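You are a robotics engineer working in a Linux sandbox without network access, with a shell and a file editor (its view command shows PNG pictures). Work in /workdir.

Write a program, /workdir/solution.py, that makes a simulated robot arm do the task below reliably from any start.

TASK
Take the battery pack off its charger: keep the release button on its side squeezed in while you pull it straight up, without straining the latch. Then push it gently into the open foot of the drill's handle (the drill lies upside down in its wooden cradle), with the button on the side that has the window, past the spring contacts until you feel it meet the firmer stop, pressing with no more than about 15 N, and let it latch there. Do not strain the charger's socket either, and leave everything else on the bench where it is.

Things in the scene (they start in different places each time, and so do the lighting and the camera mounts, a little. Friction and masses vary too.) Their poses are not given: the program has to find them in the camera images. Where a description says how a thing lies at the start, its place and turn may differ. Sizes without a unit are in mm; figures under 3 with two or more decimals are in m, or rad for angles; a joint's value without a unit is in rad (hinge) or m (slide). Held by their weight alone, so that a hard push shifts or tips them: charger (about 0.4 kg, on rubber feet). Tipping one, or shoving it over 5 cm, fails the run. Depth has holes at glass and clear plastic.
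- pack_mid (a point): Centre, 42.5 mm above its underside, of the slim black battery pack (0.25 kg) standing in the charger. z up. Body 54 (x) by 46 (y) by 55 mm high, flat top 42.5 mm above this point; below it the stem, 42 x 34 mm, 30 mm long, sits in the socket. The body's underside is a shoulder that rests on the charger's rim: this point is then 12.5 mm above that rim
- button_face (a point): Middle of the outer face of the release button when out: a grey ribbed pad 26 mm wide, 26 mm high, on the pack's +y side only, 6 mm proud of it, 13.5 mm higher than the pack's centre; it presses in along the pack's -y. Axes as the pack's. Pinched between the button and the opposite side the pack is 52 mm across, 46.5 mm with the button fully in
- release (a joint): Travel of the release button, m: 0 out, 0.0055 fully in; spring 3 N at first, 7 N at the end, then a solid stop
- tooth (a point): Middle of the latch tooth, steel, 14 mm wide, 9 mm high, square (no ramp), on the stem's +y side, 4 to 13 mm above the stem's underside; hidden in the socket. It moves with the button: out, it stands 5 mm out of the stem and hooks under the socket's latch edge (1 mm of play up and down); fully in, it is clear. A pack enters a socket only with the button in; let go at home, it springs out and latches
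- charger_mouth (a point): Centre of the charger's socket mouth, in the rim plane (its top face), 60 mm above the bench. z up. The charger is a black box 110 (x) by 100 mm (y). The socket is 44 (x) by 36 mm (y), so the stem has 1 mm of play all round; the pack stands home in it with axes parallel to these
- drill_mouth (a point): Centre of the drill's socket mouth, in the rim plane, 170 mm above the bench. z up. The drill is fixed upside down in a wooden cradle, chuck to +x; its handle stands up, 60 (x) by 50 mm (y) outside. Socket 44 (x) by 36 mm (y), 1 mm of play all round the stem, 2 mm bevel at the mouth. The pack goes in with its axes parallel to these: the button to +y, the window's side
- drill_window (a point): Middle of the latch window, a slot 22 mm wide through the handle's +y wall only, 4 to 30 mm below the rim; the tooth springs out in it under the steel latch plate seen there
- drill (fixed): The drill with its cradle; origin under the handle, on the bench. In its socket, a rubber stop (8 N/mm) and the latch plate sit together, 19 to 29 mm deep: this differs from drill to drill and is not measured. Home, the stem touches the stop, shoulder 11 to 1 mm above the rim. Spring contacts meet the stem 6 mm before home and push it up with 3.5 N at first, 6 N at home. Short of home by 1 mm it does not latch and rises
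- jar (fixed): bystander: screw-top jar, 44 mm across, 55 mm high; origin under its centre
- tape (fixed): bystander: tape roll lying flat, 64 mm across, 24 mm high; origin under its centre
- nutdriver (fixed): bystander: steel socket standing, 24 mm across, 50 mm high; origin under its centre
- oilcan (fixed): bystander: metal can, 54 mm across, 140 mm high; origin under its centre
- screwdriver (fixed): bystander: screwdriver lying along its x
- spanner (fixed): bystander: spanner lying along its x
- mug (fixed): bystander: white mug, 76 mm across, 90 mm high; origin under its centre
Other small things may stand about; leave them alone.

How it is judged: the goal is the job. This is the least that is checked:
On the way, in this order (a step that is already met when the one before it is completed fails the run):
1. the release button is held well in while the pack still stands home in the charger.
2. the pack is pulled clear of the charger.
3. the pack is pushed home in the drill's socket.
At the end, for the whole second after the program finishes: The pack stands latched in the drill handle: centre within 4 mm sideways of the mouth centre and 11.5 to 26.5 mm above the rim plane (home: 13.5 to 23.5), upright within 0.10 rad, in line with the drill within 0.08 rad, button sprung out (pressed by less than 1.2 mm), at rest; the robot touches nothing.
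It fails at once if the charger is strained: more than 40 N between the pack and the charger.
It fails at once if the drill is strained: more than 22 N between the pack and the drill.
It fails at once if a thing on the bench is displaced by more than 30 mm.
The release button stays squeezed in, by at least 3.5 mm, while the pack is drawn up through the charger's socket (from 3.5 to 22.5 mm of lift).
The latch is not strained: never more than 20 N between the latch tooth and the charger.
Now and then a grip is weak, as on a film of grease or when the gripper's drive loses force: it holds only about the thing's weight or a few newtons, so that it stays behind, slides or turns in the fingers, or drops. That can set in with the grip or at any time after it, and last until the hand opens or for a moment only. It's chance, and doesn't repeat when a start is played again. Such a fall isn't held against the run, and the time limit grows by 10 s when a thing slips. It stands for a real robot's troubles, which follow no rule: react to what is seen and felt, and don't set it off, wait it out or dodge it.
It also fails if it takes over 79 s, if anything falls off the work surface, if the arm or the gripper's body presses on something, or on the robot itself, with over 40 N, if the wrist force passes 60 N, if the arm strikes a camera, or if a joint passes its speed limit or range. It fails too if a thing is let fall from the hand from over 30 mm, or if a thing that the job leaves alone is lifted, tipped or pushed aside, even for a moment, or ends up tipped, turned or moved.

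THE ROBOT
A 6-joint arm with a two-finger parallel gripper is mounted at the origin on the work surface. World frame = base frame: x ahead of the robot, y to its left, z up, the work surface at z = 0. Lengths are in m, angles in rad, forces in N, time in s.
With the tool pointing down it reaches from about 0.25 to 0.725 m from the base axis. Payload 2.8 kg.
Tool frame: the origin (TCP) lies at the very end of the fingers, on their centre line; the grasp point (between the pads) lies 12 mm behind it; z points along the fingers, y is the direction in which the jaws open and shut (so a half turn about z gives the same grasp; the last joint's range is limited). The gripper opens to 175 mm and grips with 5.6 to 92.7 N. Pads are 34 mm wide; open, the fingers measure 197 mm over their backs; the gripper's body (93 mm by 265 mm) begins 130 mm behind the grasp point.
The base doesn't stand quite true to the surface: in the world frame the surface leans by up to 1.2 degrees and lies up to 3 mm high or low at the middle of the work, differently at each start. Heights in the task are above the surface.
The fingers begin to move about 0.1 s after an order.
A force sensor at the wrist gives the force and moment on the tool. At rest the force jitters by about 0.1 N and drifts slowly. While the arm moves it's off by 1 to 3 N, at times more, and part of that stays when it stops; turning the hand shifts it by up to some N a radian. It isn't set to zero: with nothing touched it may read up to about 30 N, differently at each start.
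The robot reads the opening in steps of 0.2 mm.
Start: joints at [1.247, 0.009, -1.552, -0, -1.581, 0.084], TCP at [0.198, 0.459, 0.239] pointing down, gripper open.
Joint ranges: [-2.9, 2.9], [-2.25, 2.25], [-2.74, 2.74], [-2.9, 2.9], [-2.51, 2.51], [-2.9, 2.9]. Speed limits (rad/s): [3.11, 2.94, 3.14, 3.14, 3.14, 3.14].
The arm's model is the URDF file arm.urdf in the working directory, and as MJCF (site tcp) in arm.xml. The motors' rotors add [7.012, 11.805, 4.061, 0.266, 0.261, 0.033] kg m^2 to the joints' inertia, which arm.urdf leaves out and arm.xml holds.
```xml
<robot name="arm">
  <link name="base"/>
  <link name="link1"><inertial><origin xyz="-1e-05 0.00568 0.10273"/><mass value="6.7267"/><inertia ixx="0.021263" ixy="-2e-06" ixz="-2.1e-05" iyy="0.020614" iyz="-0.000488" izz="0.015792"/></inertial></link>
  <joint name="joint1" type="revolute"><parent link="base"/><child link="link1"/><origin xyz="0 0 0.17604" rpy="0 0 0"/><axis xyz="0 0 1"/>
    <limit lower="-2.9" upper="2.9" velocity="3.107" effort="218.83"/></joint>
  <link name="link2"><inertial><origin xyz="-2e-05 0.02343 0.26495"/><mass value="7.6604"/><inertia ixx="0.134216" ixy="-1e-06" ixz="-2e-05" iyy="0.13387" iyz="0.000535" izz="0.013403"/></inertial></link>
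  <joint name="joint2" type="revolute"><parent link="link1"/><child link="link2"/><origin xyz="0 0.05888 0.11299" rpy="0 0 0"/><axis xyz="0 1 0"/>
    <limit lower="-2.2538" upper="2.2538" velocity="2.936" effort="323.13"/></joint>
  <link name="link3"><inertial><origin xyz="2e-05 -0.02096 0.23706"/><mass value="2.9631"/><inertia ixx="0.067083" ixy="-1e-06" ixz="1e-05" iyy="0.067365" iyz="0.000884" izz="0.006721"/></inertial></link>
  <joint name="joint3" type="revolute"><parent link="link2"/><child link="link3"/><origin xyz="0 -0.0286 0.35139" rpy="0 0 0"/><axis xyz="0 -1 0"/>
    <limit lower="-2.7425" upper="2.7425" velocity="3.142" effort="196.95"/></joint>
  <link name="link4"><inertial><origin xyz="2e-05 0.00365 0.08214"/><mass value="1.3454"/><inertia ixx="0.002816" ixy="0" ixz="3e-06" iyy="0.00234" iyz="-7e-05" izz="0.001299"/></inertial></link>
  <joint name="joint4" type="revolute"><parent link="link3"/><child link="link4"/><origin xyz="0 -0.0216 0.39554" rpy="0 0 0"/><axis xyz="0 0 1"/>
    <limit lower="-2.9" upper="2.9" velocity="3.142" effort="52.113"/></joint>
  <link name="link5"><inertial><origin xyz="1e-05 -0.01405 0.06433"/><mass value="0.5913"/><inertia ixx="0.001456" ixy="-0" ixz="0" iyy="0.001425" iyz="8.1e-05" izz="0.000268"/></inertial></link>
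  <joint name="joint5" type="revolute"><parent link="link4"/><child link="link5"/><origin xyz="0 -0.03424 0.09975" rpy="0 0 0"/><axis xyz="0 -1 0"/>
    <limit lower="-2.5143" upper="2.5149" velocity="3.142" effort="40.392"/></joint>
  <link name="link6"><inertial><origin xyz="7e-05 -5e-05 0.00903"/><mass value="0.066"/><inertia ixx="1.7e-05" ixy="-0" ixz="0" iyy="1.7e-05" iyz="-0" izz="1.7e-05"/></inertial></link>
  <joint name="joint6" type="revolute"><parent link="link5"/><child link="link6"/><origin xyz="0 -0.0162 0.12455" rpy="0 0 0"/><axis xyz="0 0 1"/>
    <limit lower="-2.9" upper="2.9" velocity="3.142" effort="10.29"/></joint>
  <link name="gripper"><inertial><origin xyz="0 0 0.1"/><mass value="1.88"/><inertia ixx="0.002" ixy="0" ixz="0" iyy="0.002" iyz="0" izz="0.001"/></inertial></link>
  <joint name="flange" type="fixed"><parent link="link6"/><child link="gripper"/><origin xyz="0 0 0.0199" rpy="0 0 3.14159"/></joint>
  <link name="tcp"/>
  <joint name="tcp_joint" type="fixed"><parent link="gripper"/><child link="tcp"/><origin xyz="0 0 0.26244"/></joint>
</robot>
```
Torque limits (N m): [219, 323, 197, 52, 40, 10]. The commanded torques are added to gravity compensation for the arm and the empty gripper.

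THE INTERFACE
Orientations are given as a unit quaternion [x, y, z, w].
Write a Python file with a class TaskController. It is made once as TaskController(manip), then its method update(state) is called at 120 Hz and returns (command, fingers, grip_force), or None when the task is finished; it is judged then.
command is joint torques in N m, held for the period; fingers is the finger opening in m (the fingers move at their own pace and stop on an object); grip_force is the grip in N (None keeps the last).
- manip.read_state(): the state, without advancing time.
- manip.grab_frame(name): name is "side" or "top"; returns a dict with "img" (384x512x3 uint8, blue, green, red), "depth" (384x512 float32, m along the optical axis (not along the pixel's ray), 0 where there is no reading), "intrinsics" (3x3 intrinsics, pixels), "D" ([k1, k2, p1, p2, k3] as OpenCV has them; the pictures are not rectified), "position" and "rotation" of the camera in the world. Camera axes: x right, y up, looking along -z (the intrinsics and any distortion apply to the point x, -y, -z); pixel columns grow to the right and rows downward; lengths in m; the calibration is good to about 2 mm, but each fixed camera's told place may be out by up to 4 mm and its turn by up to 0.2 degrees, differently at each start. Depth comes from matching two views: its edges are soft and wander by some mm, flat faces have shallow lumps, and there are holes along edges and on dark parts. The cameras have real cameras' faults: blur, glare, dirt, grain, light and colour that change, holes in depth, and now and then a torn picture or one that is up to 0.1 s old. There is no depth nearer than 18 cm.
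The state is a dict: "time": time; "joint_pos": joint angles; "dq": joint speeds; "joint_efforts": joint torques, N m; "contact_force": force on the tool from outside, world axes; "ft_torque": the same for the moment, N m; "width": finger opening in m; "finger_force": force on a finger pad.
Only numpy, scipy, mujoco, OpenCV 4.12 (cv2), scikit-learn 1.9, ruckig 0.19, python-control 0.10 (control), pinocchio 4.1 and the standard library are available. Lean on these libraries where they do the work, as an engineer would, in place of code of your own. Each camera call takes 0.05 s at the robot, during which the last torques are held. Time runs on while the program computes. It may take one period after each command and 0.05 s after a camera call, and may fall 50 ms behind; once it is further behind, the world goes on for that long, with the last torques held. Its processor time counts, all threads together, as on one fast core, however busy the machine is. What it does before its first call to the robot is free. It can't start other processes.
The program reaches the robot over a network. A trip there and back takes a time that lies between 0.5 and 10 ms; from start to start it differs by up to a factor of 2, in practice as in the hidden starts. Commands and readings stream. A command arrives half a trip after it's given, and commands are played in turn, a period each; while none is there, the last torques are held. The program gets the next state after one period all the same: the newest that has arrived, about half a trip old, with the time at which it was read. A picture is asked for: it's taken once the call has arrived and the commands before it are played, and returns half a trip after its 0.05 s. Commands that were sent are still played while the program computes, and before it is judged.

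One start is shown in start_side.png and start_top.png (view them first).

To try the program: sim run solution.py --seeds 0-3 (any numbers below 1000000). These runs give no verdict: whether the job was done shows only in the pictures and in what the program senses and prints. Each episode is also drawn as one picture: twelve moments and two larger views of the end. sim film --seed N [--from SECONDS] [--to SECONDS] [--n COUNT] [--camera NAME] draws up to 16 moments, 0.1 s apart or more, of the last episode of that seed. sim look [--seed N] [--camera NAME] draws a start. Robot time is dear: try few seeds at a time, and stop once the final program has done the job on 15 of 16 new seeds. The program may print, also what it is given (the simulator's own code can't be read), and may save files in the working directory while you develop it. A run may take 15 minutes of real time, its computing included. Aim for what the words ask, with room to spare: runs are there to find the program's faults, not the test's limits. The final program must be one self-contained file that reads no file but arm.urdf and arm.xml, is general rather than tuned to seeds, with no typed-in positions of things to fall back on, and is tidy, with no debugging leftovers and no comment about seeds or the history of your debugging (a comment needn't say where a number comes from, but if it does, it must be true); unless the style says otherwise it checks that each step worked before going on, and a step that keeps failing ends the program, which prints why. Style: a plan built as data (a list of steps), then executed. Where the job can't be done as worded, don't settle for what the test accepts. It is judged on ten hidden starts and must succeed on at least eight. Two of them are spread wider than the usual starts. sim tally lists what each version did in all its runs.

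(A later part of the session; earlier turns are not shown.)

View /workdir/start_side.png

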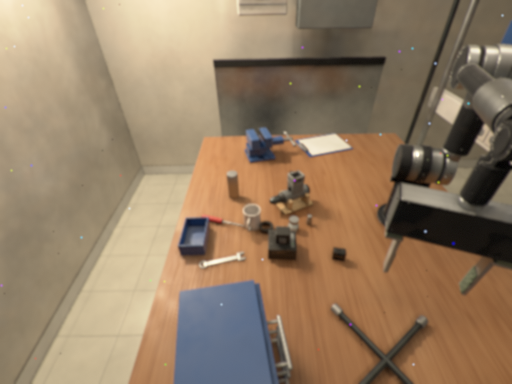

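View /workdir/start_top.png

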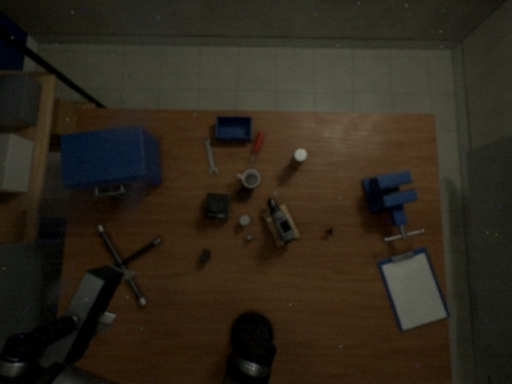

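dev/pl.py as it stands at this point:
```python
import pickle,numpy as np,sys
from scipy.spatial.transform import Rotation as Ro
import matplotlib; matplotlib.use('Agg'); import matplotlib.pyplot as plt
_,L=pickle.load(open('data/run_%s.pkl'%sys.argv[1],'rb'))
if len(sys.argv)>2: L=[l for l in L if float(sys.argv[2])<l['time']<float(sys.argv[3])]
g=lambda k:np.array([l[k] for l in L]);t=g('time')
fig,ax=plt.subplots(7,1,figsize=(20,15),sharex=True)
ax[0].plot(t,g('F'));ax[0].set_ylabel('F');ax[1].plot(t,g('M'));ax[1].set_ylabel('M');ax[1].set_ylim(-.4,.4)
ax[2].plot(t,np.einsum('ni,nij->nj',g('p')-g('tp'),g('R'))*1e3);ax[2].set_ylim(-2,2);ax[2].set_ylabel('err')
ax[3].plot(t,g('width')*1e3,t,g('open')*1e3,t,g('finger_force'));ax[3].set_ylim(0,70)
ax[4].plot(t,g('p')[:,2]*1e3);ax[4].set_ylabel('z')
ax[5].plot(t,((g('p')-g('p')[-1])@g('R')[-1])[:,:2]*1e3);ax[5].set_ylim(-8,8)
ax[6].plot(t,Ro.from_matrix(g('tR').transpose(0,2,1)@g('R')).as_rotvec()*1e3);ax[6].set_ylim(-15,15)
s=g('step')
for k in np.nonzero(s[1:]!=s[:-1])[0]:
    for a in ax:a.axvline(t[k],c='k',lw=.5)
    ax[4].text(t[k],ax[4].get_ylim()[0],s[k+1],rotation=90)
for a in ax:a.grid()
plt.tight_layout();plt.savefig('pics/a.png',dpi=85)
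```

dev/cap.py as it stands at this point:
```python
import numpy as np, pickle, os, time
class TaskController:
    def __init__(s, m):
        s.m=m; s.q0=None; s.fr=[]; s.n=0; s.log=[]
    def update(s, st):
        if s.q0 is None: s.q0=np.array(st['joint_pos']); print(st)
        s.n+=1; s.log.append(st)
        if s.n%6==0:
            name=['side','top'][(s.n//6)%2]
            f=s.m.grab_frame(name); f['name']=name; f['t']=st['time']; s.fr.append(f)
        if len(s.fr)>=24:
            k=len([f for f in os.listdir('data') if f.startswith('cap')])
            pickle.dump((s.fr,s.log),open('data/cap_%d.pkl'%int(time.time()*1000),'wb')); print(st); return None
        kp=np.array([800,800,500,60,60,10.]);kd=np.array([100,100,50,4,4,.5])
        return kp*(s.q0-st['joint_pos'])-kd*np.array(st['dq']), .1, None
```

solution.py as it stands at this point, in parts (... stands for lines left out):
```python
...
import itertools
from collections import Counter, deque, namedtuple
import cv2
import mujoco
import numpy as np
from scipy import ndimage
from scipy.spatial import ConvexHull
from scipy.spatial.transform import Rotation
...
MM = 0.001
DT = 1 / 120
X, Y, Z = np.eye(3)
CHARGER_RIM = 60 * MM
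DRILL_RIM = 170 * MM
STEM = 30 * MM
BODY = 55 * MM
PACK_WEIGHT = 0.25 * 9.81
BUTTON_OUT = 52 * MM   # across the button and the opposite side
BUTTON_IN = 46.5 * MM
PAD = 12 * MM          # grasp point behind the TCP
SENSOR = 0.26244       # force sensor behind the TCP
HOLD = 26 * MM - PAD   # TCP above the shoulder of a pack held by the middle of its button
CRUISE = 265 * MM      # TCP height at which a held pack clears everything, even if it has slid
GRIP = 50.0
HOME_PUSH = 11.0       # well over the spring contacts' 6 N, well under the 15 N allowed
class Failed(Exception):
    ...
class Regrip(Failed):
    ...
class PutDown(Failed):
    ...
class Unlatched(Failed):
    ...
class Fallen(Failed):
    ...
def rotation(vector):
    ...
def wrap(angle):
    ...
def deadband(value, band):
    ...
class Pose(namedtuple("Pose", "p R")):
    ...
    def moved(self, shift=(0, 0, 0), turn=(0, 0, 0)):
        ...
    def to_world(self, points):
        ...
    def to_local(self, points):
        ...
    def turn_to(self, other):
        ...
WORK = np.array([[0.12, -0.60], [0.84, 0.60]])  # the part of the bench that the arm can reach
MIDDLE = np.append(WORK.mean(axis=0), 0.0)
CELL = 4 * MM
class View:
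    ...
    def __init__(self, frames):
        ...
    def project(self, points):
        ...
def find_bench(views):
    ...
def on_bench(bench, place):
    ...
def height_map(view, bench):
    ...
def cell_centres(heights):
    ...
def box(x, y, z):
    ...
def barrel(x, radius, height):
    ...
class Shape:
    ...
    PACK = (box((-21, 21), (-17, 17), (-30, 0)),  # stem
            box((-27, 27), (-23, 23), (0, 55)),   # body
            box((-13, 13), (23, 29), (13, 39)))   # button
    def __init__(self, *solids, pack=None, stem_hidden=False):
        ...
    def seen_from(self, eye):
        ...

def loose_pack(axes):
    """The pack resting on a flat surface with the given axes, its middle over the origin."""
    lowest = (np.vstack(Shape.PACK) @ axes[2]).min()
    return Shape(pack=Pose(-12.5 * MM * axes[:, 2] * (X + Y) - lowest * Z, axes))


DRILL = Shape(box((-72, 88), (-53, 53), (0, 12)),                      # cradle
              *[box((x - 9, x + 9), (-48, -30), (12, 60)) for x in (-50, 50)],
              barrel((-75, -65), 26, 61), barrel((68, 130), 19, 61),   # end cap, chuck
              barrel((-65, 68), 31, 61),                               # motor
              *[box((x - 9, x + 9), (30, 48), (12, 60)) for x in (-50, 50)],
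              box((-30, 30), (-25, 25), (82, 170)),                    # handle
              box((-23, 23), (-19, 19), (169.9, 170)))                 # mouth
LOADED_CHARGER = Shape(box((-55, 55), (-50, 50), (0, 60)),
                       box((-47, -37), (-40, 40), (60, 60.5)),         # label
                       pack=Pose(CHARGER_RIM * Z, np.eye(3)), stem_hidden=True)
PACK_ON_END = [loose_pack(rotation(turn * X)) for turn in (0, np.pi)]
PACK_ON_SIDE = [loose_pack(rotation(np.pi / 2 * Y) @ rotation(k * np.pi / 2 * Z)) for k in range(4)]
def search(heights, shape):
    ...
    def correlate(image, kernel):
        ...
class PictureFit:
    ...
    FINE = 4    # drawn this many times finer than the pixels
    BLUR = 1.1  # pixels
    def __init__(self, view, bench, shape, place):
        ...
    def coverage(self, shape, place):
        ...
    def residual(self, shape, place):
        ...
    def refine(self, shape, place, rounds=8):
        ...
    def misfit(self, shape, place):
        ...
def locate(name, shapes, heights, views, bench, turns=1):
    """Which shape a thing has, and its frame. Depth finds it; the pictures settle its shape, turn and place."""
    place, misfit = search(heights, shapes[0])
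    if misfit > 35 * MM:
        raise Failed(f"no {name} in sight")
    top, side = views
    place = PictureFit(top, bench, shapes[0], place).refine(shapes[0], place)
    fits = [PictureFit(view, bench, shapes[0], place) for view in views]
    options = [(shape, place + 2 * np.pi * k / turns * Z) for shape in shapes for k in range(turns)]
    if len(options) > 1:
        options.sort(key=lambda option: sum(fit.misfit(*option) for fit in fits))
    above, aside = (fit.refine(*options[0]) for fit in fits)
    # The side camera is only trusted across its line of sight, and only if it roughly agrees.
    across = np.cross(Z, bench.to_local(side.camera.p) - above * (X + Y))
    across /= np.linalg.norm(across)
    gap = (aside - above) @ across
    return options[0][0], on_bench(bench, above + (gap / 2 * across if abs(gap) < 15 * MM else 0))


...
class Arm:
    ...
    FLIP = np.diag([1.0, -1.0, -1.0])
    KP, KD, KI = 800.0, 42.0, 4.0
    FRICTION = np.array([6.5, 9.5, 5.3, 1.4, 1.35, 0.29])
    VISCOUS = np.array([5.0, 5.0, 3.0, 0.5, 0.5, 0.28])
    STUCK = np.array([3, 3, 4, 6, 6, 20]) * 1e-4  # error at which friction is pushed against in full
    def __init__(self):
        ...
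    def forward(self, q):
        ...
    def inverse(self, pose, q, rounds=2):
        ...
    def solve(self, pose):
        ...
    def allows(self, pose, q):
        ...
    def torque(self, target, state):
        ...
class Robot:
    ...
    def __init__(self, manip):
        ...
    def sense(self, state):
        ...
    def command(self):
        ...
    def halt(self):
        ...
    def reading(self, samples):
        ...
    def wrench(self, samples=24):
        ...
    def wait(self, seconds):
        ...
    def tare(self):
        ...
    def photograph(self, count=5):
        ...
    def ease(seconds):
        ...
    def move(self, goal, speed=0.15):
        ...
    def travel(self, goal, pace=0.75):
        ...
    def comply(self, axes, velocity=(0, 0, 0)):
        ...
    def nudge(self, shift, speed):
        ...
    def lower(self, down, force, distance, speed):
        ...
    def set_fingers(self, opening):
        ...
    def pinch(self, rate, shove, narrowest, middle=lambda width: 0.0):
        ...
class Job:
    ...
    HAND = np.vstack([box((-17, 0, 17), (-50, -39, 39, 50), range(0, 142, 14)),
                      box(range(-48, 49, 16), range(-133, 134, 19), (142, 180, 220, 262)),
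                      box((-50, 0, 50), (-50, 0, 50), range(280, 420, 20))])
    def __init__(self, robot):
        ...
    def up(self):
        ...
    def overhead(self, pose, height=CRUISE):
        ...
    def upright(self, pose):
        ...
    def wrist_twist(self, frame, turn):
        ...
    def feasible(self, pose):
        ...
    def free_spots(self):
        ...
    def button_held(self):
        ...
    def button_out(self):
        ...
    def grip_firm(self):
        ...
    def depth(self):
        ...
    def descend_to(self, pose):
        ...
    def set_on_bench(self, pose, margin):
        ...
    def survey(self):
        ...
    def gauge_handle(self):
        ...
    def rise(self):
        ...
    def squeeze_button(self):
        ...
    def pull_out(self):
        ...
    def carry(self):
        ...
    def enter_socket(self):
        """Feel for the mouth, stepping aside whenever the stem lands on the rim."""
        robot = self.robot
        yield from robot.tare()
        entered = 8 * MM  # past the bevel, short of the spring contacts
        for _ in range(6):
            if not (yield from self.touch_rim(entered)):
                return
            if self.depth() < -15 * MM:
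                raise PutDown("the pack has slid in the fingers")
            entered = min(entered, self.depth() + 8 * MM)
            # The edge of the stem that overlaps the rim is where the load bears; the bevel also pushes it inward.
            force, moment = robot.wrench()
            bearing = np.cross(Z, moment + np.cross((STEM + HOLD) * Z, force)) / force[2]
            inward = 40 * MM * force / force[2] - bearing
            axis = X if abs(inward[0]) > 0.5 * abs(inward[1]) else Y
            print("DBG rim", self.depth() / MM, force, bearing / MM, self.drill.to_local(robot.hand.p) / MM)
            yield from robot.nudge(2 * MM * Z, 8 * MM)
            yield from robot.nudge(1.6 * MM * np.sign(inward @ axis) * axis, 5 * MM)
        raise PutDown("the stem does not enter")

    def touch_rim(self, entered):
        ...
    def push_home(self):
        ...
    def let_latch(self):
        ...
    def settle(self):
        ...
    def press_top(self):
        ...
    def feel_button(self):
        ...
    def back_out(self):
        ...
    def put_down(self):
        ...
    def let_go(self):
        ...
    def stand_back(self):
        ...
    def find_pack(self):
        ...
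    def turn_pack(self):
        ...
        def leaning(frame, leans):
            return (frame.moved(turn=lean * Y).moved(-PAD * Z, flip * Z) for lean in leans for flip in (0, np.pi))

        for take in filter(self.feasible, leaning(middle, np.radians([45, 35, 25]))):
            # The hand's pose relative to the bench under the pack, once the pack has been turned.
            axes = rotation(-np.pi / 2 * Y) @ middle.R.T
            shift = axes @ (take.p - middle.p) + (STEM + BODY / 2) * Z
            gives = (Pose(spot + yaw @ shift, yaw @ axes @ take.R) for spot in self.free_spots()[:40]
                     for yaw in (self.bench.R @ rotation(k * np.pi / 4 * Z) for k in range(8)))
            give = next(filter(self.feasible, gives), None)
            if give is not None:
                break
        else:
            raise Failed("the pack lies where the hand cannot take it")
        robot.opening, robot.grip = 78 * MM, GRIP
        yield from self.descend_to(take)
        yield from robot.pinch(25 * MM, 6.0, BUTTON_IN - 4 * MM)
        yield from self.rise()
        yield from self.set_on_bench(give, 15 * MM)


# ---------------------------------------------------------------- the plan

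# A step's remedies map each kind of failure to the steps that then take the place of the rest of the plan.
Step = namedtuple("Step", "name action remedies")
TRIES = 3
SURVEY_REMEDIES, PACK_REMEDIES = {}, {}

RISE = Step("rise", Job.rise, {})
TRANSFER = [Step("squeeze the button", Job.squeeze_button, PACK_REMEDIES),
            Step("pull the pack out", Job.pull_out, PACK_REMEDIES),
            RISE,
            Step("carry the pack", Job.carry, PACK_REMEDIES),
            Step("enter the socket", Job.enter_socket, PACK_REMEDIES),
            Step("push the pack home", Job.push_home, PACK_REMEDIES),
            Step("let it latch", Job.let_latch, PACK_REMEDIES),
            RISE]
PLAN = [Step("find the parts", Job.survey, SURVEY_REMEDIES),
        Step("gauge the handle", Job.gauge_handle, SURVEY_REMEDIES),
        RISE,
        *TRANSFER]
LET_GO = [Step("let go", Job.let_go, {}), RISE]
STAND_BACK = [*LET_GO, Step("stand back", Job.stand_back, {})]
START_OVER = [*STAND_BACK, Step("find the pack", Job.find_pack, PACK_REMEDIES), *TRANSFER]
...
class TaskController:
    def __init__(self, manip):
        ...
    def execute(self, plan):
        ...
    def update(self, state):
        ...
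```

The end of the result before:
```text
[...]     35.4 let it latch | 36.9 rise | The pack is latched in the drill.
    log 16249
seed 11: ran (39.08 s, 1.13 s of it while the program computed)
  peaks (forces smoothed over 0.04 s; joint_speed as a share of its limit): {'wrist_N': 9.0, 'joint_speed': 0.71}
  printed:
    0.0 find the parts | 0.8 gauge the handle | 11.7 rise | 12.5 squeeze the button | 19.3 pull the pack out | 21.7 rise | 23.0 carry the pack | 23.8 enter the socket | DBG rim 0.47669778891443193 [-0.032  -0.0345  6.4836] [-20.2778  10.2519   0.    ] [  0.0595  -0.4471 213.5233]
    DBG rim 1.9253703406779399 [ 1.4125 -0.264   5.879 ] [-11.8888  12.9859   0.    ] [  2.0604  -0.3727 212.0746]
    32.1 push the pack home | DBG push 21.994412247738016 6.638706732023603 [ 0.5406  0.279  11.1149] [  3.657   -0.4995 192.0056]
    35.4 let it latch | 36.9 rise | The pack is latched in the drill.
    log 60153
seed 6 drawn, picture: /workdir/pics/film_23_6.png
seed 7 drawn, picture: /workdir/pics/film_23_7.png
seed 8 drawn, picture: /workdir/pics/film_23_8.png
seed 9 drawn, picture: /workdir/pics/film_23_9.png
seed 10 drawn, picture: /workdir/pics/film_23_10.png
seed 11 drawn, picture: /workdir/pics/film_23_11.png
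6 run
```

```bash
cd /workdir; cat > dev/bias.py <<'E'
import sys,pickle,glob,time; sys.path.insert(0,'.')
from solution import *
np.set_printoptions(precision=1,suppress=True,linewidth=170)
def variant(px=(-72,88),ch=130,cap=-75,mot=(-65,68)):
    return Shape(box(px, (-53, 53), (0, 12)),*[box((x - 9, x + 9), (-48, -30), (12, 60)) for x in (-50, 50)],
              barrel((cap, mot[0]), 26, 61), barrel((mot[1], ch), 19, 61), barrel(mot, 31, 61),
              *[box((x - 9, x + 9), (30, 48), (12, 60)) for x in (-50, 50)],box((-30, 30), (-25, 25), (82, 170)),box((-23, 23), (-19, 19), (169.9, 170)))
out=[]
for p in sorted(glob.glob('data/run*')):
    fr,L=pickle.load(open(p,'rb'));fr=fr[:10]
    if not any('latch' in l['step'] for l in L): continue
    V=[View([f for f in fr if f['name']==n]) for n in('top','side')]
    b=find_bench(V);H=height_map(V[0],b)
    G=[l for l in L if 'gauge' in l['step'] and l['finger_force']>15][-1]
    G1=[l for l in L if 'gauge' in l['step'] and l['finger_force']>15 and l['width']>.055][-1]
    D=Pose(G['p'],G['R']); D=D.moved(D.to_local(G1['p'])*X)
    D=D.moved(-b.to_local(D.p)[2]*Z)
    g=[l for l in L if 'squeeze' in l['step']][-1]; e=[l for l in L if 'latch' in l['step']][0]
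    off=D.to_local(e['p'])[0]; off+=np.clip(off,-.0006,.0006)
    C=Pose(g['p'],g['R']).moved((-off,-.00025,0)); C=C.moved(-b.to_local(C.p)[2]*Z)
    pd=np.r_[b.to_local(D.p)[:2],b.turn_to(D)[2]];pc=np.r_[b.to_local(C.p)[:2],b.turn_to(C)[2]]
    r=[]
    for v in V:
        fd=PictureFit(v,b,DRILL,pd);fc=PictureFit(v,b,LOADED_CHARGER,pc)
        ed=(fd.refine(DRILL,pd)-pd)*1e3;ec=(fc.refine(LOADED_CHARGER,pc)-pc)*1e3
        r+=[ed,ec,ec-ed]
    out.append((V,b,pd,pc,np.array(r)))
    print(p[9:14],pd[1:].round(2)*100,pc[1:]*100,'%.1f'%(off*1e3),*r)
R=np.array([o[4] for o in out]);print(R.mean(0),R.std(0),sep='\n')
for name,vals in dict(px0=range(-80,-63,4),px1=range(80,97,4),ch=range(122,139,4),cap=range(-81,-68,3),m0=range(-71,-58,3),m1=range(62,77,3)).items():
    res=[]
    for x in vals:
        S=variant(**dict(px0=dict(px=(x,88)),px1=dict(px=(-72,x)),ch=dict(ch=x),cap=dict(cap=x),m0=dict(mot=(x,68)),m1=dict(mot=(-65,x)))[name])
        res.append(np.mean([PictureFit(v,b,DRILL,pd).misfit(S,pd) for V,b,pd,pc,_ in out for v in V]))
    print(name,list(vals),(np.array(res)-min(res))*100)
E
OMP_NUM_THREADS=1 python dev/bias.py
```

```text
01367 [-20. -13.] [19.5 29.1] 2.7 [ -2.7  -2.9 -14.8] [ 0.6 -2.  -0.4] [ 3.2  0.9 14.4] [ -3.3  -6.5 -35.8] [ -1.8  -3.9 -49.5] [  1.5   2.7 -13.7]
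16249 [-30.  33.] [ 14.7 -34.4] -0.3 [ 0.7  2.6 -3.2] [-0.5  1.3 -2.3] [-1.1 -1.3  0.9] [-0.5  3.6 17.8] [-0.8  6.6 -5.1] [ -0.3   3.  -22.9]
18766 [-15. -18.] [ 25.6 -11.6] 2.5 [-1.2  1.2 -1.4] [ 1.4 -0.5  4.3] [ 2.6 -1.7  5.7] [ -1.7  -1.4 -27.7] [  1.3   2.6 -23.4] [3.  3.9 4.3]
50032 [14. 31.] [ -8.2 -26.3] -1.4 [ 1.2 -1.  -1.6] [-0.6 -1.7  1.9] [-1.8 -0.6  3.4] [ 1.6  0.5 12.2] [ 1.   4.5 30.7] [-0.6  4.1 18.5]
60153 [-15. -37.] [  9.7 -47.1] 4.2 [-5.9  2.3  2.1] [-2.3 -1.7 -1. ] [ 3.6 -4.  -3.1] [  3.2   3.  -17.8] [ 5.6  3.  -0.4] [ 2.4  0.  17.5]
60713 [ 23. -34.] [-23.6   7.4] -1.6 [ 3.6 -4.2 -3.4] [-1.2  0.   0.3] [-4.8  4.2  3.6] [1.  3.4 5.4] [0.1 3.8 5.5] [-0.8  0.4  0.1]
67223 [ -7. -45.] [ 28.1 -40.6] 2.5 [2.8 2.7 2.6] [ 4.7 -1.3 -4.4] [ 1.9 -4.  -7. ] [3.2 2.8 1.3] [ 5.5  6.8 10.8] [2.3 4.1 9.5]
73407 [ 34. -47.] [-24.6 -20.6] 0.0 [ 0.2 -1.3  2.4] [ 0.1  1.8 -2.4] [-0.1  3.1 -4.8] [ 0.5  4.1 20.3] [  1.1   3.9 -20. ] [  0.6  -0.2 -40.2]
78562 [-8. 23.] [ 26.3 -47.8] 0.9 [  2.7   3.  -11. ] [  4.3   2.1 -16.1] [ 1.5 -0.9 -5.1] [ 0.3 -0.1 -4.2] [ -0.9   1.2 -18.3] [ -1.2   1.3 -14.1]
83344 [31. -9.] [-29.5  44.7] 1.8 [-5.6  5.2 -3.6] [-5.7  8.2  1.2] [-0.1  3.   4.8] [-0.6 -1.6 -1.8] [ 0.9 -2.8  5.3] [ 1.5 -1.2  7.1]
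88346 [24. 42.] [-22.4  29. ] 0.0 [  5.5   2.5 -10.7] [ 3.4  2.7 -1. ] [-2.   0.2  9.7] [3.4 5.9 4.6] [  5.   14.3 -47.3] [  1.6   8.4 -51.9]
[[  0.1   0.9  -3.9]
 [  0.4   0.8  -1.8]
 [  0.3  -0.1   2. ]
 [  0.6   1.2  -2.4]
 [  1.5   3.6 -10.2]
 [  0.9   2.4  -7.8]]
[[ 3.5  2.7  5.6]
 [ 2.9  2.8  5. ]
 [ 2.5  2.6  6.4]
 [ 2.   3.4 17.2]
 [ 2.5  4.7 23.3]
 [ 1.4  2.6 22.1]]
px0 [-80, -76, -72, -68, -64] [6.7 4.2 2.2 0.  0.5]
px1 [80, 84, 88, 92, 96] [ 0.   0.4  2.6  6.3 11.2]
ch [122, 126, 130, 134, 138] [1.  0.  1.3 4.1 9.1]
cap [-81, -78, -75, -72, -69] [3.6 2.6 2.1 0.7 0. ]
m0 [-71, -68, -65, -62, -59] [9.2 5.7 2.9 0.8 0. ]
m1 [62, 65, 68, 71, 74] [3.3 1.  0.  1.7 4.7]
```

```bash
cd /workdir; python - <<'E'
s=open('solution.py').read()
def rep(a,b):
    global s
    assert s.count(a)==1,(a,s.count(a))
    s=s.replace(a,b)
rep("box((-72, 88), (-53, 53), (0, 12))","box((-67, 82), (-53, 53), (0, 12))")
rep("barrel((-75, -65), 26, 61), barrel((68, 130), 19, 61)","barrel((-69, -60), 26, 61), barrel((68, 126), 19, 61)")
rep("barrel((-65, 68), 31, 61)","barrel((-60, 68), 31, 61)")
a=s.index("            # The edge of the stem that overlaps"); b=s.index('        raise PutDown("the stem does not enter")')
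s=s[:a]+'''            # The fingers centre the pack along y, so the miss is along x. The load bears on the edge of the
            # stem that overlaps the rim, and the bevel pushes that edge inward.
            force, moment = robot.wrench()
            inward = np.sign(moment[1] + (STEM + HOLD + 40 * MM) * force[0])
            print("DBG rim", self.depth() / MM, force, moment[1], self.drill.to_local(robot.hand.p) / MM)
            yield from robot.nudge(2 * MM * Z, 8 * MM)
            yield from robot.nudge(1.8 * MM * inward * X, 5 * MM)
'''+s[b:]
open('solution.py','w').write(s)
E
sed -i '/^for name,vals/,$d' dev/bias.py; OMP_NUM_THREADS=1 python dev/bias.py | tail -12
```

```text
[[  0.3   0.8  -1.6]
 [  0.4   0.8  -1.8]
 [  0.1  -0.   -0.2]
 [  0.7   1.6  -2.9]
 [  1.5   3.6 -10.2]
 [  0.8   2.1  -7.3]]
[[ 3.3  2.6  6.1]
 [ 2.9  2.8  5. ]
 [ 2.2  2.7  5. ]
 [ 2.   3.4 18.4]
 [ 2.5  4.7 23.3]
 [ 1.2  2.6 21.6]]
```

```bash
cd /workdir; python - <<'E'
s=open('solution.py').read()
s=s.replace("(gap / 2 * across if","(0.65 * gap * across if").replace("# The side camera is only trusted across its line of sight, and only if it roughly agrees.","# The nearer side camera counts for more, but only across its line of sight, and only if it roughly agrees.")
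open('solution.py','w').write(s)
E
cat > dev/fault.txt <<'E'

_upd=TaskController.update
def _update(s,st):
    if not hasattr(s,'done'): s.done=False; s.n=0
    if not s.done and hasattr(s,'step'):
        n=s.step.name; j=s.job; r=s.robot; exc=None
        if FAULT=='regrip' and n=='pull the pack out' and j.pack.to_local(r.hand.p)[2]>HOLD+.012: exc=Regrip('injected')
        if FAULT=='putdown' and n=='push the pack home' and j.depth()>.011: exc=PutDown('injected')
        if FAULT=='unlatched' and n=='push the pack home' and r.force[2]>3.6: exc=Unlatched('injected')
        if FAULT.startswith('drop') and n=='carry the pack':
            s.n+=1
            if s.n==int(FAULT[4:]): r.opening=.06
            if s.n==int(FAULT[4:])+25: r.opening=.027; s.done=True
        if exc:
            s.done=True; r.sense(st); s.running.throw(exc); return r.command()
    return _upd(s,st)
TaskController.update=_update
E
cat > dev/gof.sh <<'E'
cd /workdir; (cat solution.py dev/wrap.txt; echo "FAULT='$1'"; cat dev/fault.txt) > dev/f_$1.py; sim run dev/f_$1.py --seeds $2
E
bash dev/gof.sh regrip 12; bash dev/gof.sh putdown 13; bash dev/gof.sh unlatched 14; bash dev/gof.sh drop70 15
```

```text
seed 12: stopped at 32.17 s: joint 4 passed its speed limit (32.17 s, 1.18 s of it while the program computed)
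  peaks (forces smoothed over 0.04 s; joint_speed as a share of its limit): {'wrist_N': 32.8, 'joint_speed': 1.14}
  printed:
    0.0 find the parts | 0.8 gauge the handle | 11.0 rise | 11.8 squeeze the button | 'squeeze the button' failed: the fingers are not on the button. Next: 'let go'.
    17.2 let go | 17.9 rise | 19.0 stand back | 20.8 find the pack | DBG blob 170 0.117814645 [ 0.5153 -0.2129  0.0023]
    21.4 squeeze the button | 'squeeze the button' failed: the fingers are not on the button. Next: 'let go'.
    27.8 let go | 28.6 rise | 29.6 stand back | 31.4 find the pack | DBG blob 185 0.11431375 [ 0.5148 -0.2126  0.0023]
    32.1 squeeze the button | 
seed 12 drawn, picture: /workdir/pics/film_24_12.png
1 run
seed 13: ran (74.65 s, 2.01 s of it while the program computed)
  peaks (forces smoothed over 0.04 s; joint_speed as a share of its limit): {'wrist_N': 16.6, 'joint_speed': 0.72}
  printed:
    0.0 find the parts | 0.8 gauge the handle | 11.2 rise | 12.0 squeeze the button | 18.8 pull the pack out | 21.2 rise | 22.5 carry the pack | 23.4 enter the socket | 29.0 push the pack home | 'push the pack home' failed: injected. Next: 'back out'.
    29.5 back out | 30.8 rise | 31.2 put the pack down | 35.9 let go | 36.7 rise | 37.8 stand back | 39.0 find the pack | DBG blob 234 0.081251845 [0.3904 0.1201 0.0017]
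    DBG pack Pose(p=array([0.3853, 0.1167, 0.0318]), R=array([[ 0.8272,  0.5619,  0.0107],
           [-0.5618,  0.8272, -0.0063],
           [-0.0124, -0.0008,  0.9999]]))
    39.6 squeeze the button | 'squeeze the button' failed: the button is not squeezed firmly in. Next: 'settle the pack'.
    47.2 settle the pack | 47.2 let go | 48.0 rise | 49.1 squeeze the button | 55.5 pull the pack out | 57.8 rise | 59.4 carry the pack | 60.2 enter the socket | DBG rim 1.6174896683109619 [2.0107 0.0064 5.9422] 0.06991198723044095 [  0.3469   0.3446 212.3825]
    67.2 push the pack home | DBG push 24.550191884523812 6.681214208290487 [-0.1768 -0.0714 10.8813] [  2.5168   0.4479 189.4498]
    70.8 let it latch | 72.2 rise | The pack is latched in the drill.
    log 12016
seed 13 drawn, picture: /workdir/pics/film_25_13.png
1 run
seed 14: ran (43.04 s, 1.22 s of it while the program computed)
  peaks (forces smoothed over 0.04 s; joint_speed as a share of its limit): {'wrist_N': 11.5, 'joint_speed': 0.71}
  printed:
    0.0 find the parts | 0.8 gauge the handle | 11.1 rise | 11.9 squeeze the button | 18.4 pull the pack out | 20.8 rise | 22.1 carry the pack | 23.1 enter the socket | 28.7 push the pack home | 'push the pack home' failed: injected. Next: 'let go'.
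    29.9 let go | 30.6 rise | 31.2 press the pack home | DBG top 7.034903885126564
    37.0 feel the button | DBG feel 0.05104499999999999 3.7512989714741707 [-0.0505  0.0685  2.5608] [ -0.0941   1.5782 191.1538]
    40.1 let go | 40.8 rise | The pack is latched in the drill.
    log 81788
seed 14 drawn, picture: /workdir/pics/film_26_14.png
1 run
seed 15: ran (37.77 s, 2.92 s of it while the program computed)
  peaks (forces smoothed over 0.04 s; joint_speed as a share of its limit): {'wrist_N': 9.8, 'joint_speed': 0.72}
  printed:
    0.0 find the parts | 0.8 gauge the handle | 12.1 rise | 12.9 squeeze the button | 21.8 pull the pack out | 24.2 rise | 25.5 carry the pack | 'carry the pack' failed: the pack is no longer between the fingers. Next: 'let go'.
    27.9 let go | 28.8 rise | 28.8 stand back | 30.7 find the pack | DBG blob 312 0.07151141 [0.6353 0.0149 0.0005]
    DBG pack Pose(p=array([0.6318, 0.0055, 0.0553]), R=array([[-0.8318,  0.5551,  0.0017],
           [ 0.555 ,  0.8317,  0.0157],
           [ 0.0073,  0.014 , -0.9999]]))
    'find the pack' failed: the pack has fallen over. Next: 'turn the pack'.
    'turn the pack' failed: the pack lies where the hand cannot take it. Next: 'let go'.
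    31.3 let go | 32.4 rise | 32.4 stand back | 32.8 find the pack | DBG blob 318 0.06916643 [0.6361 0.0166 0.0005]
    DBG pack Pose(p=array([0.6317, 0.0053, 0.0233]), R=array([[-0.8449, -0.0017,  0.5349],
           [ 0.5348, -0.0157,  0.8448],
           [ 0.007 ,  0.9999,  0.0142]]))
    'find the pack' failed: the pack has fallen over. Next: 'turn the pack'.
    'turn the pack' failed: the pack lies where the hand cannot take it. Next: 'let go'.
    33.4 let go | 34.7 rise | 34.7 stand back | 35.1 find the pack | DBG blob 302 0.070986286 [0.6354 0.0153 0.0005]
    DBG pack Pose(p=array([0.6316, 0.0054, 0.0553]), R=array([[-0.827 ,  0.5621,  0.0017],
           [ 0.5621,  0.8269,  0.0157],
           [ 0.0074,  0.0139, -0.9999]]))
    Giving up at 'find the pack': the pack has fallen over.
    log 63814
seed 15 drawn, picture: /workdir/pics/film_27_15.png
1 run
```

```bash
cd /workdir; cat > dev/gaps.py <<'E'
import pickle,numpy as np,sys,glob
for p in sorted(glob.glob('data/run*')):
    _,L=pickle.load(open(p,'rb'));t=np.array([l['time'] for l in L]);d=np.diff(t)
    k=[i for i in np.nonzero((d>.012)|(d<.004))[0] if t[i]>3]
    print(p[9:14],len(k),[(round(t[i],2),round(d[i],3)) for i in k][:14])
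E
python dev/gaps.py | sed 's/np.float64//g'; python dev/pl.py 12016 30 58; cp pics/a.png pics/b.png; python dev/pl.py 63814 12 36
```

View /workdir/pics/film_24_12.png

View /workdir/pics/b.png

View /workdir/pics/film_27_15.png

```text
01367 0 []
12016 10 [((29.47), (0.017)), ((39.04), (0.067)), ((39.12), (0.067)), ((39.19), (0.067)), ((39.27), (0.067)), ((39.34), (0.067)), ((39.42), (0.067)), ((39.49), (0.067)), ((39.57), (0.067)), ((39.64), (0.517))]
16249 0 []
18766 0 []
50032 0 []
60153 0 []
60713 0 []
63814 26 [((30.7), (0.067)), ((30.78), (0.075)), ((30.86), (0.067)), ((30.93), (0.067)), ((31.01), (0.075)), ((31.09), (0.067)), ((31.17), (0.067)), ((31.24), (0.067)), ((31.32), (0.5)), ((32.78), (0.067)), ((32.86), (0.075)), ((32.94), (0.067)), ((33.02), (0.067)), ((33.09), (0.075))]
67223 0 []
73407 0 []
78562 0 []
79380 0 []
81788 1 [((29.83), (0.017))]
83344 0 []
88346 0 []
```

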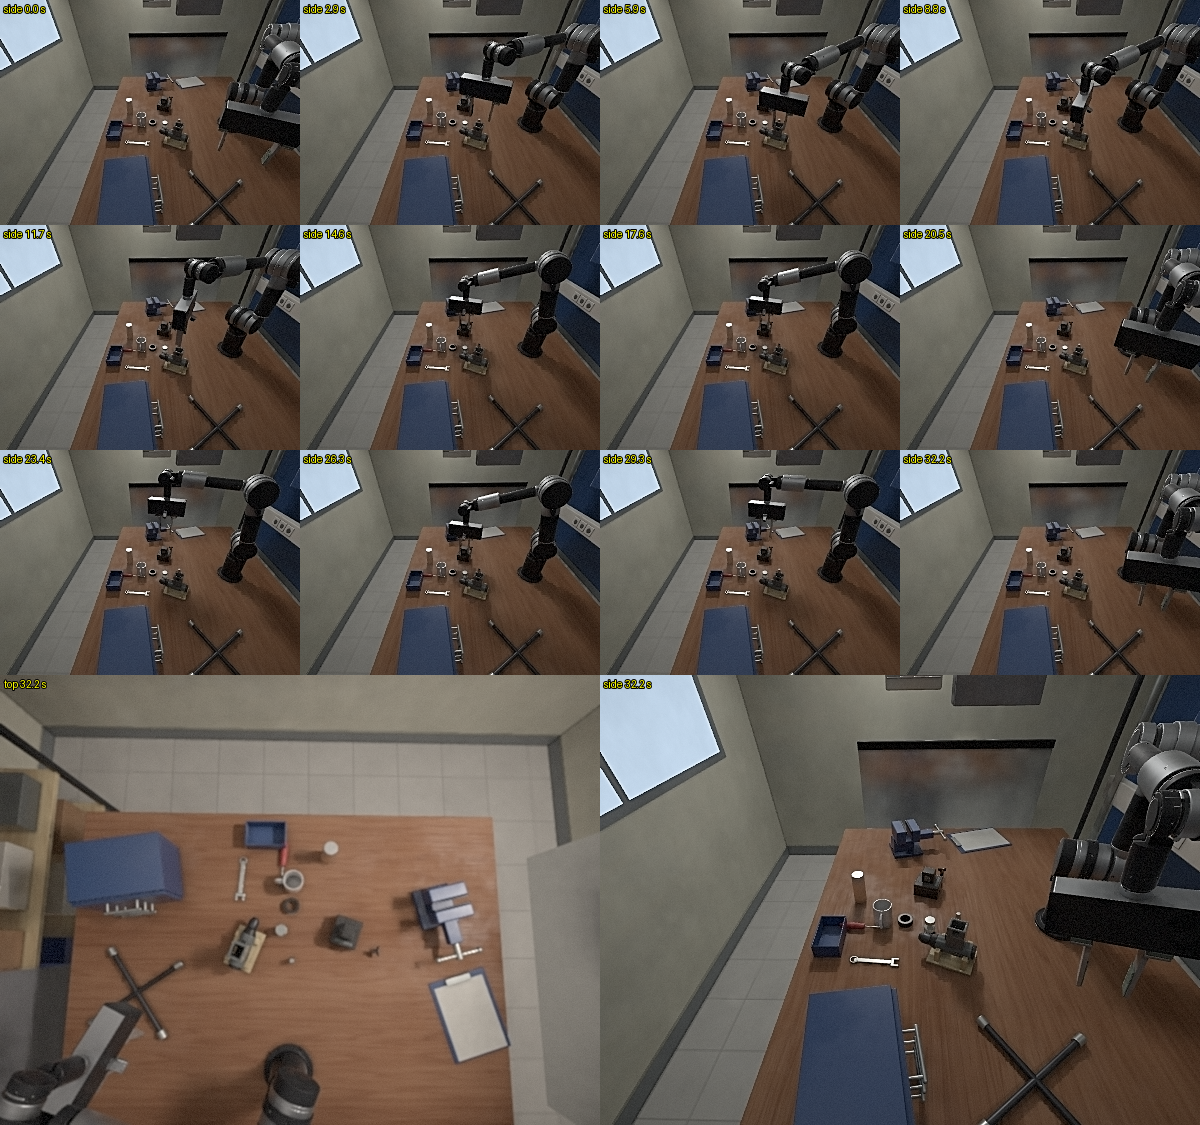

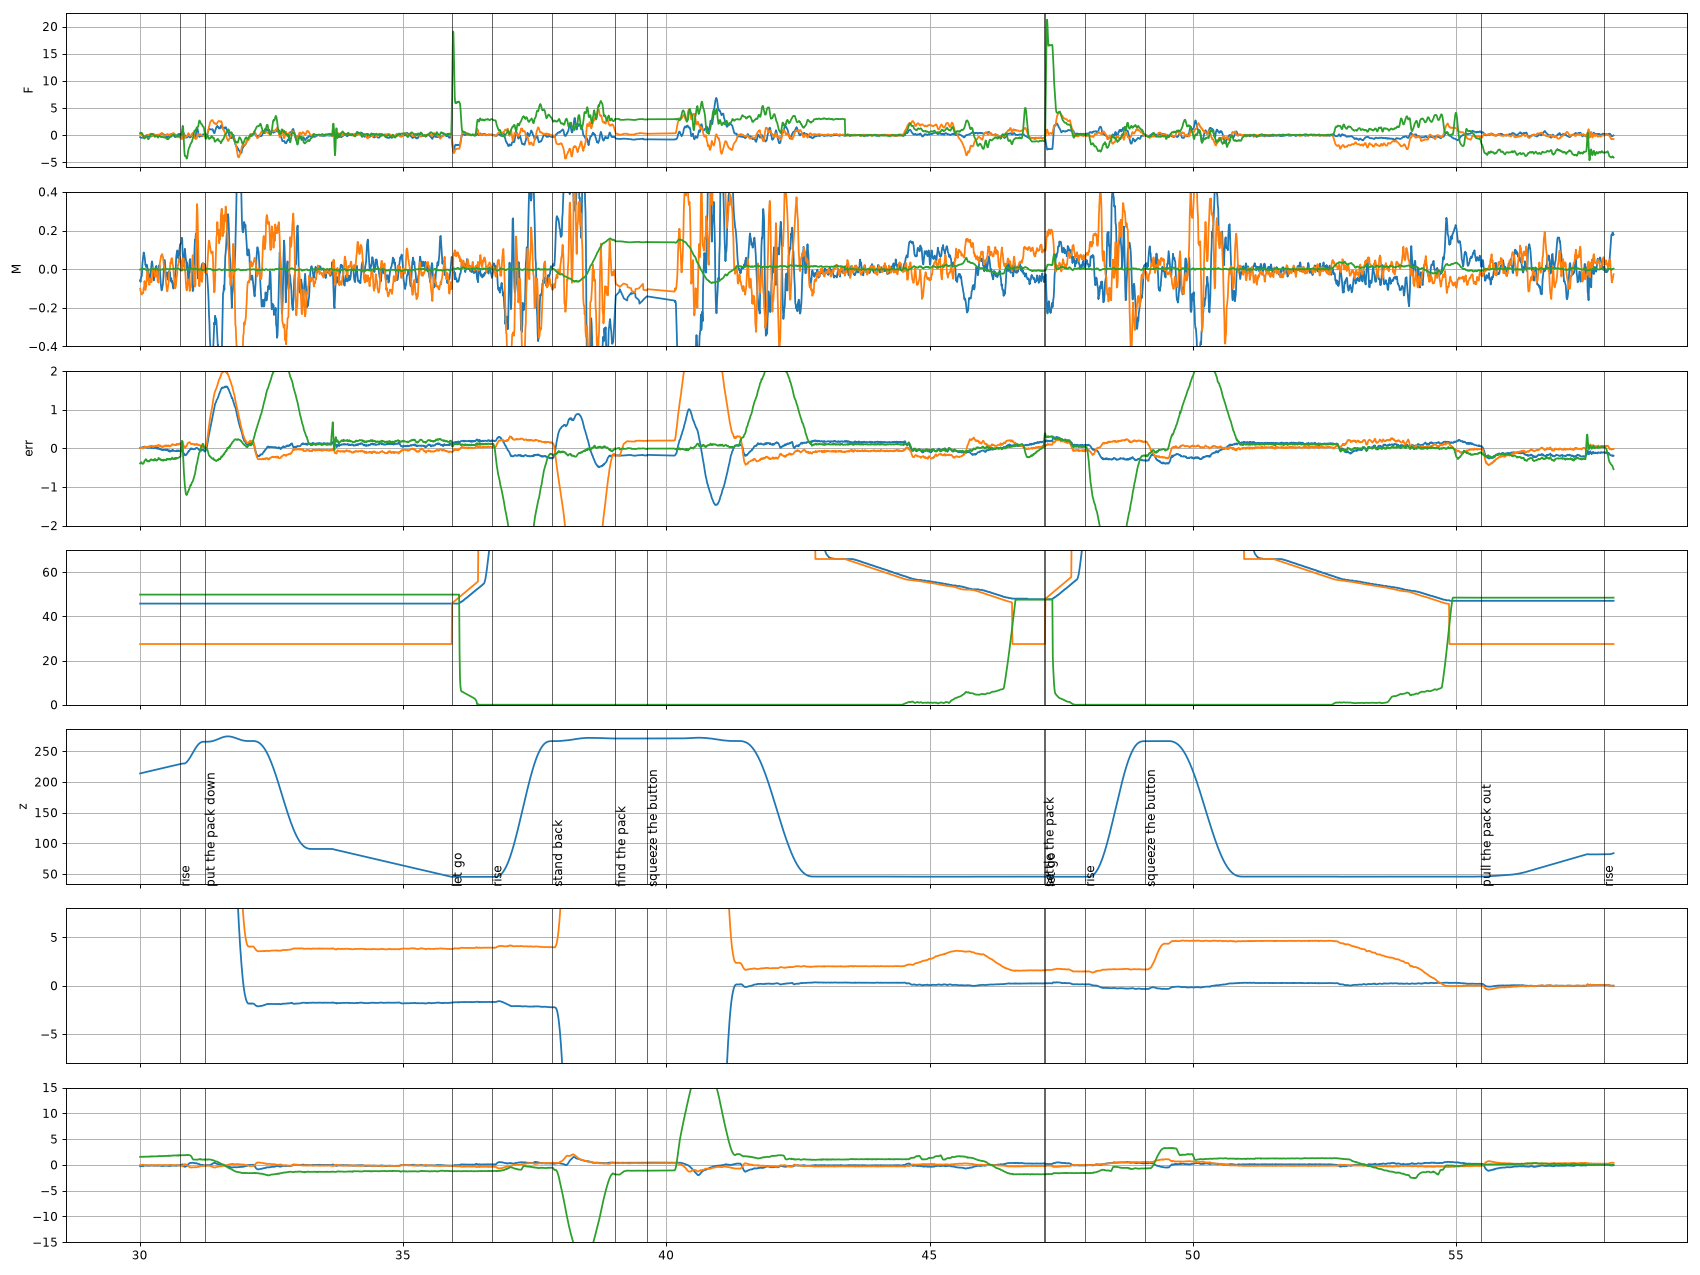

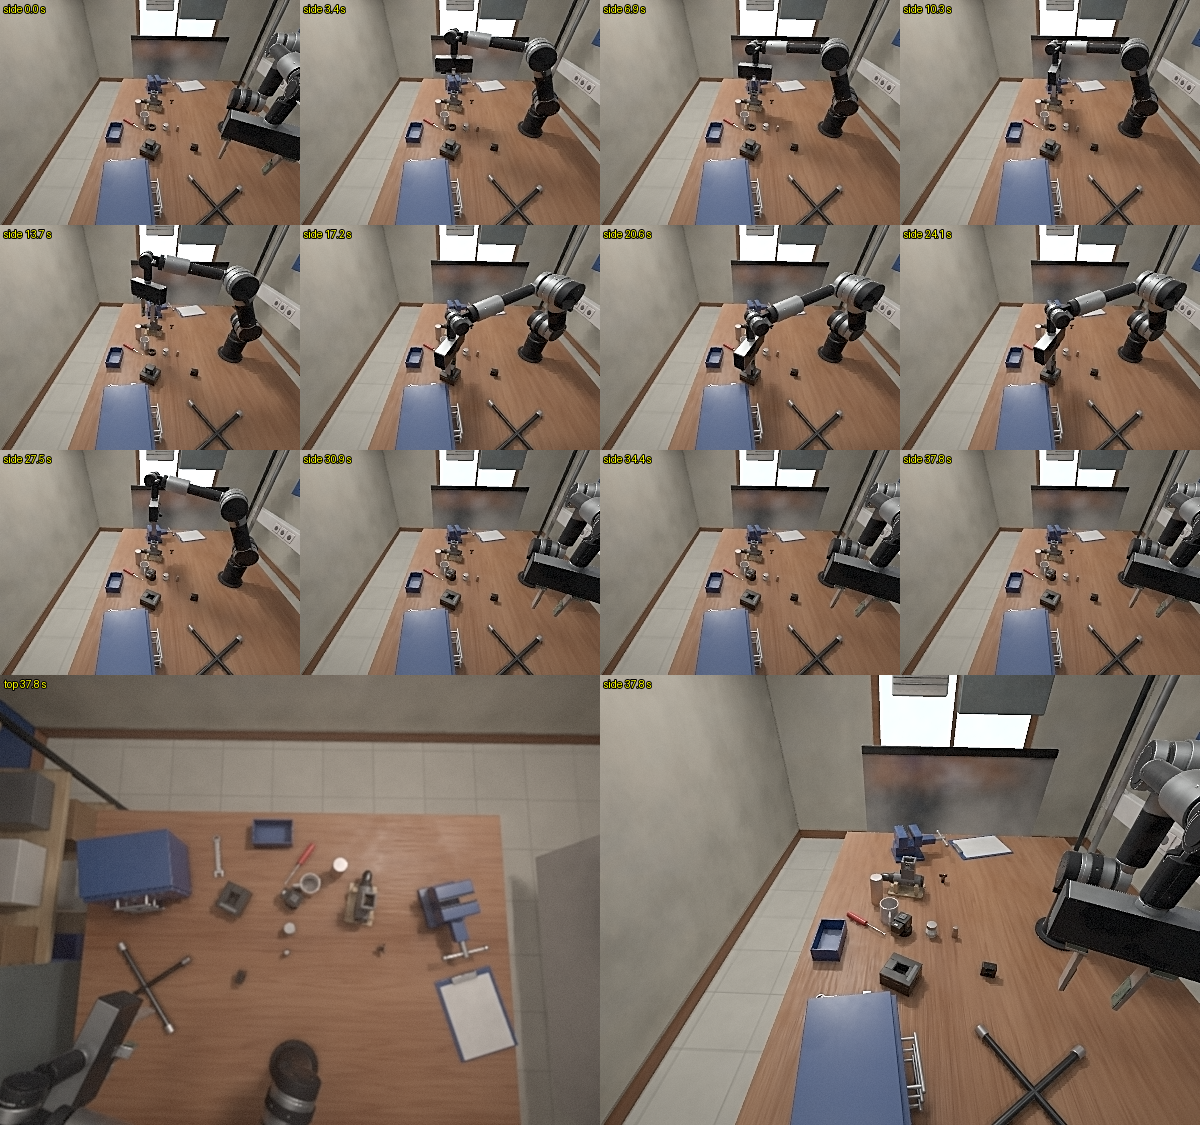

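```bash
cd /workdir; mkdir -p data/old; mv data/cap_* data/old/; sed -i 's/len(s.fr)>=24/len(s.fr)>=10/; s/; print(st)//g' dev/cap.py; sim run dev/cap.py --seeds 12 | head -3; cat > dev/v6.py <<'E'
import sys,pickle,glob,time; sys.path.insert(0,'.')
from solution import *
np.set_printoptions(precision=3,suppress=True,linewidth=150)
fr,L=pickle.load(open(sys.argv[1],'rb'));fr=fr[:10]
V=[View([f for f in fr if f['name']==n]) for n in('top','side')]
b=find_bench(V);H=height_map(V[0],b);S=LOADED_CHARGER
pl,m=search(H,S);print(pl,m)
pl=PictureFit(V[0],b,S,pl).refine(S,pl);print(pl)
rows=[]
for v in V:
    f=PictureFit(v,b,S,pl);im=np.zeros(f.size+(3,));im[f.used]=f.colours;row=[im]
    for k in range(4):
        q=f.refine(S,pl+k*np.pi/2*Z,4);print(k,q,f.misfit(S,pl+k*np.pi/2*Z));m=im.copy();m[f.used]-=f.residual(S,q);row.append(m)
    rows.append(np.hstack([cv2.resize(np.clip(x/im.max(),0,1)**.7*255,(300,300),interpolation=cv2.INTER_CUBIC) for x in row]))
cv2.imwrite('pics/a.png',np.clip(np.vstack(rows),0,255).astype(np.uint8))
E
python dev/v6.py data/cap_*
```

View /workdir/pics/a.png

```text
seed 12: ran (2.42 s)
  peaks (forces smoothed over 0.04 s; joint_speed as a share of its limit): {'wrist_N': 0.05, 'joint_speed': 0.0}
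seed 12 drawn, picture: /workdir/pics/film_28_12.png
[ 0.514 -0.214 -0.262] 0.009385333
[ 0.512 -0.208 -0.325]
0 [ 0.511 -0.208 -0.33 ] 4.694439102032029
1 [ 0.513 -0.208  1.245] 4.822991787633531
2 [ 0.511 -0.208  2.815] 4.898636203177917
3 [ 0.513 -0.206  4.392] 4.781751147163452
0 [ 0.515 -0.213 -0.305] 4.0617484475176635
1 [ 0.514 -0.214  1.297] 4.055267027542761
2 [ 0.516 -0.215  2.902] 3.8119241054425594
3 [ 0.515 -0.214  4.455] 3.792704957556559
```

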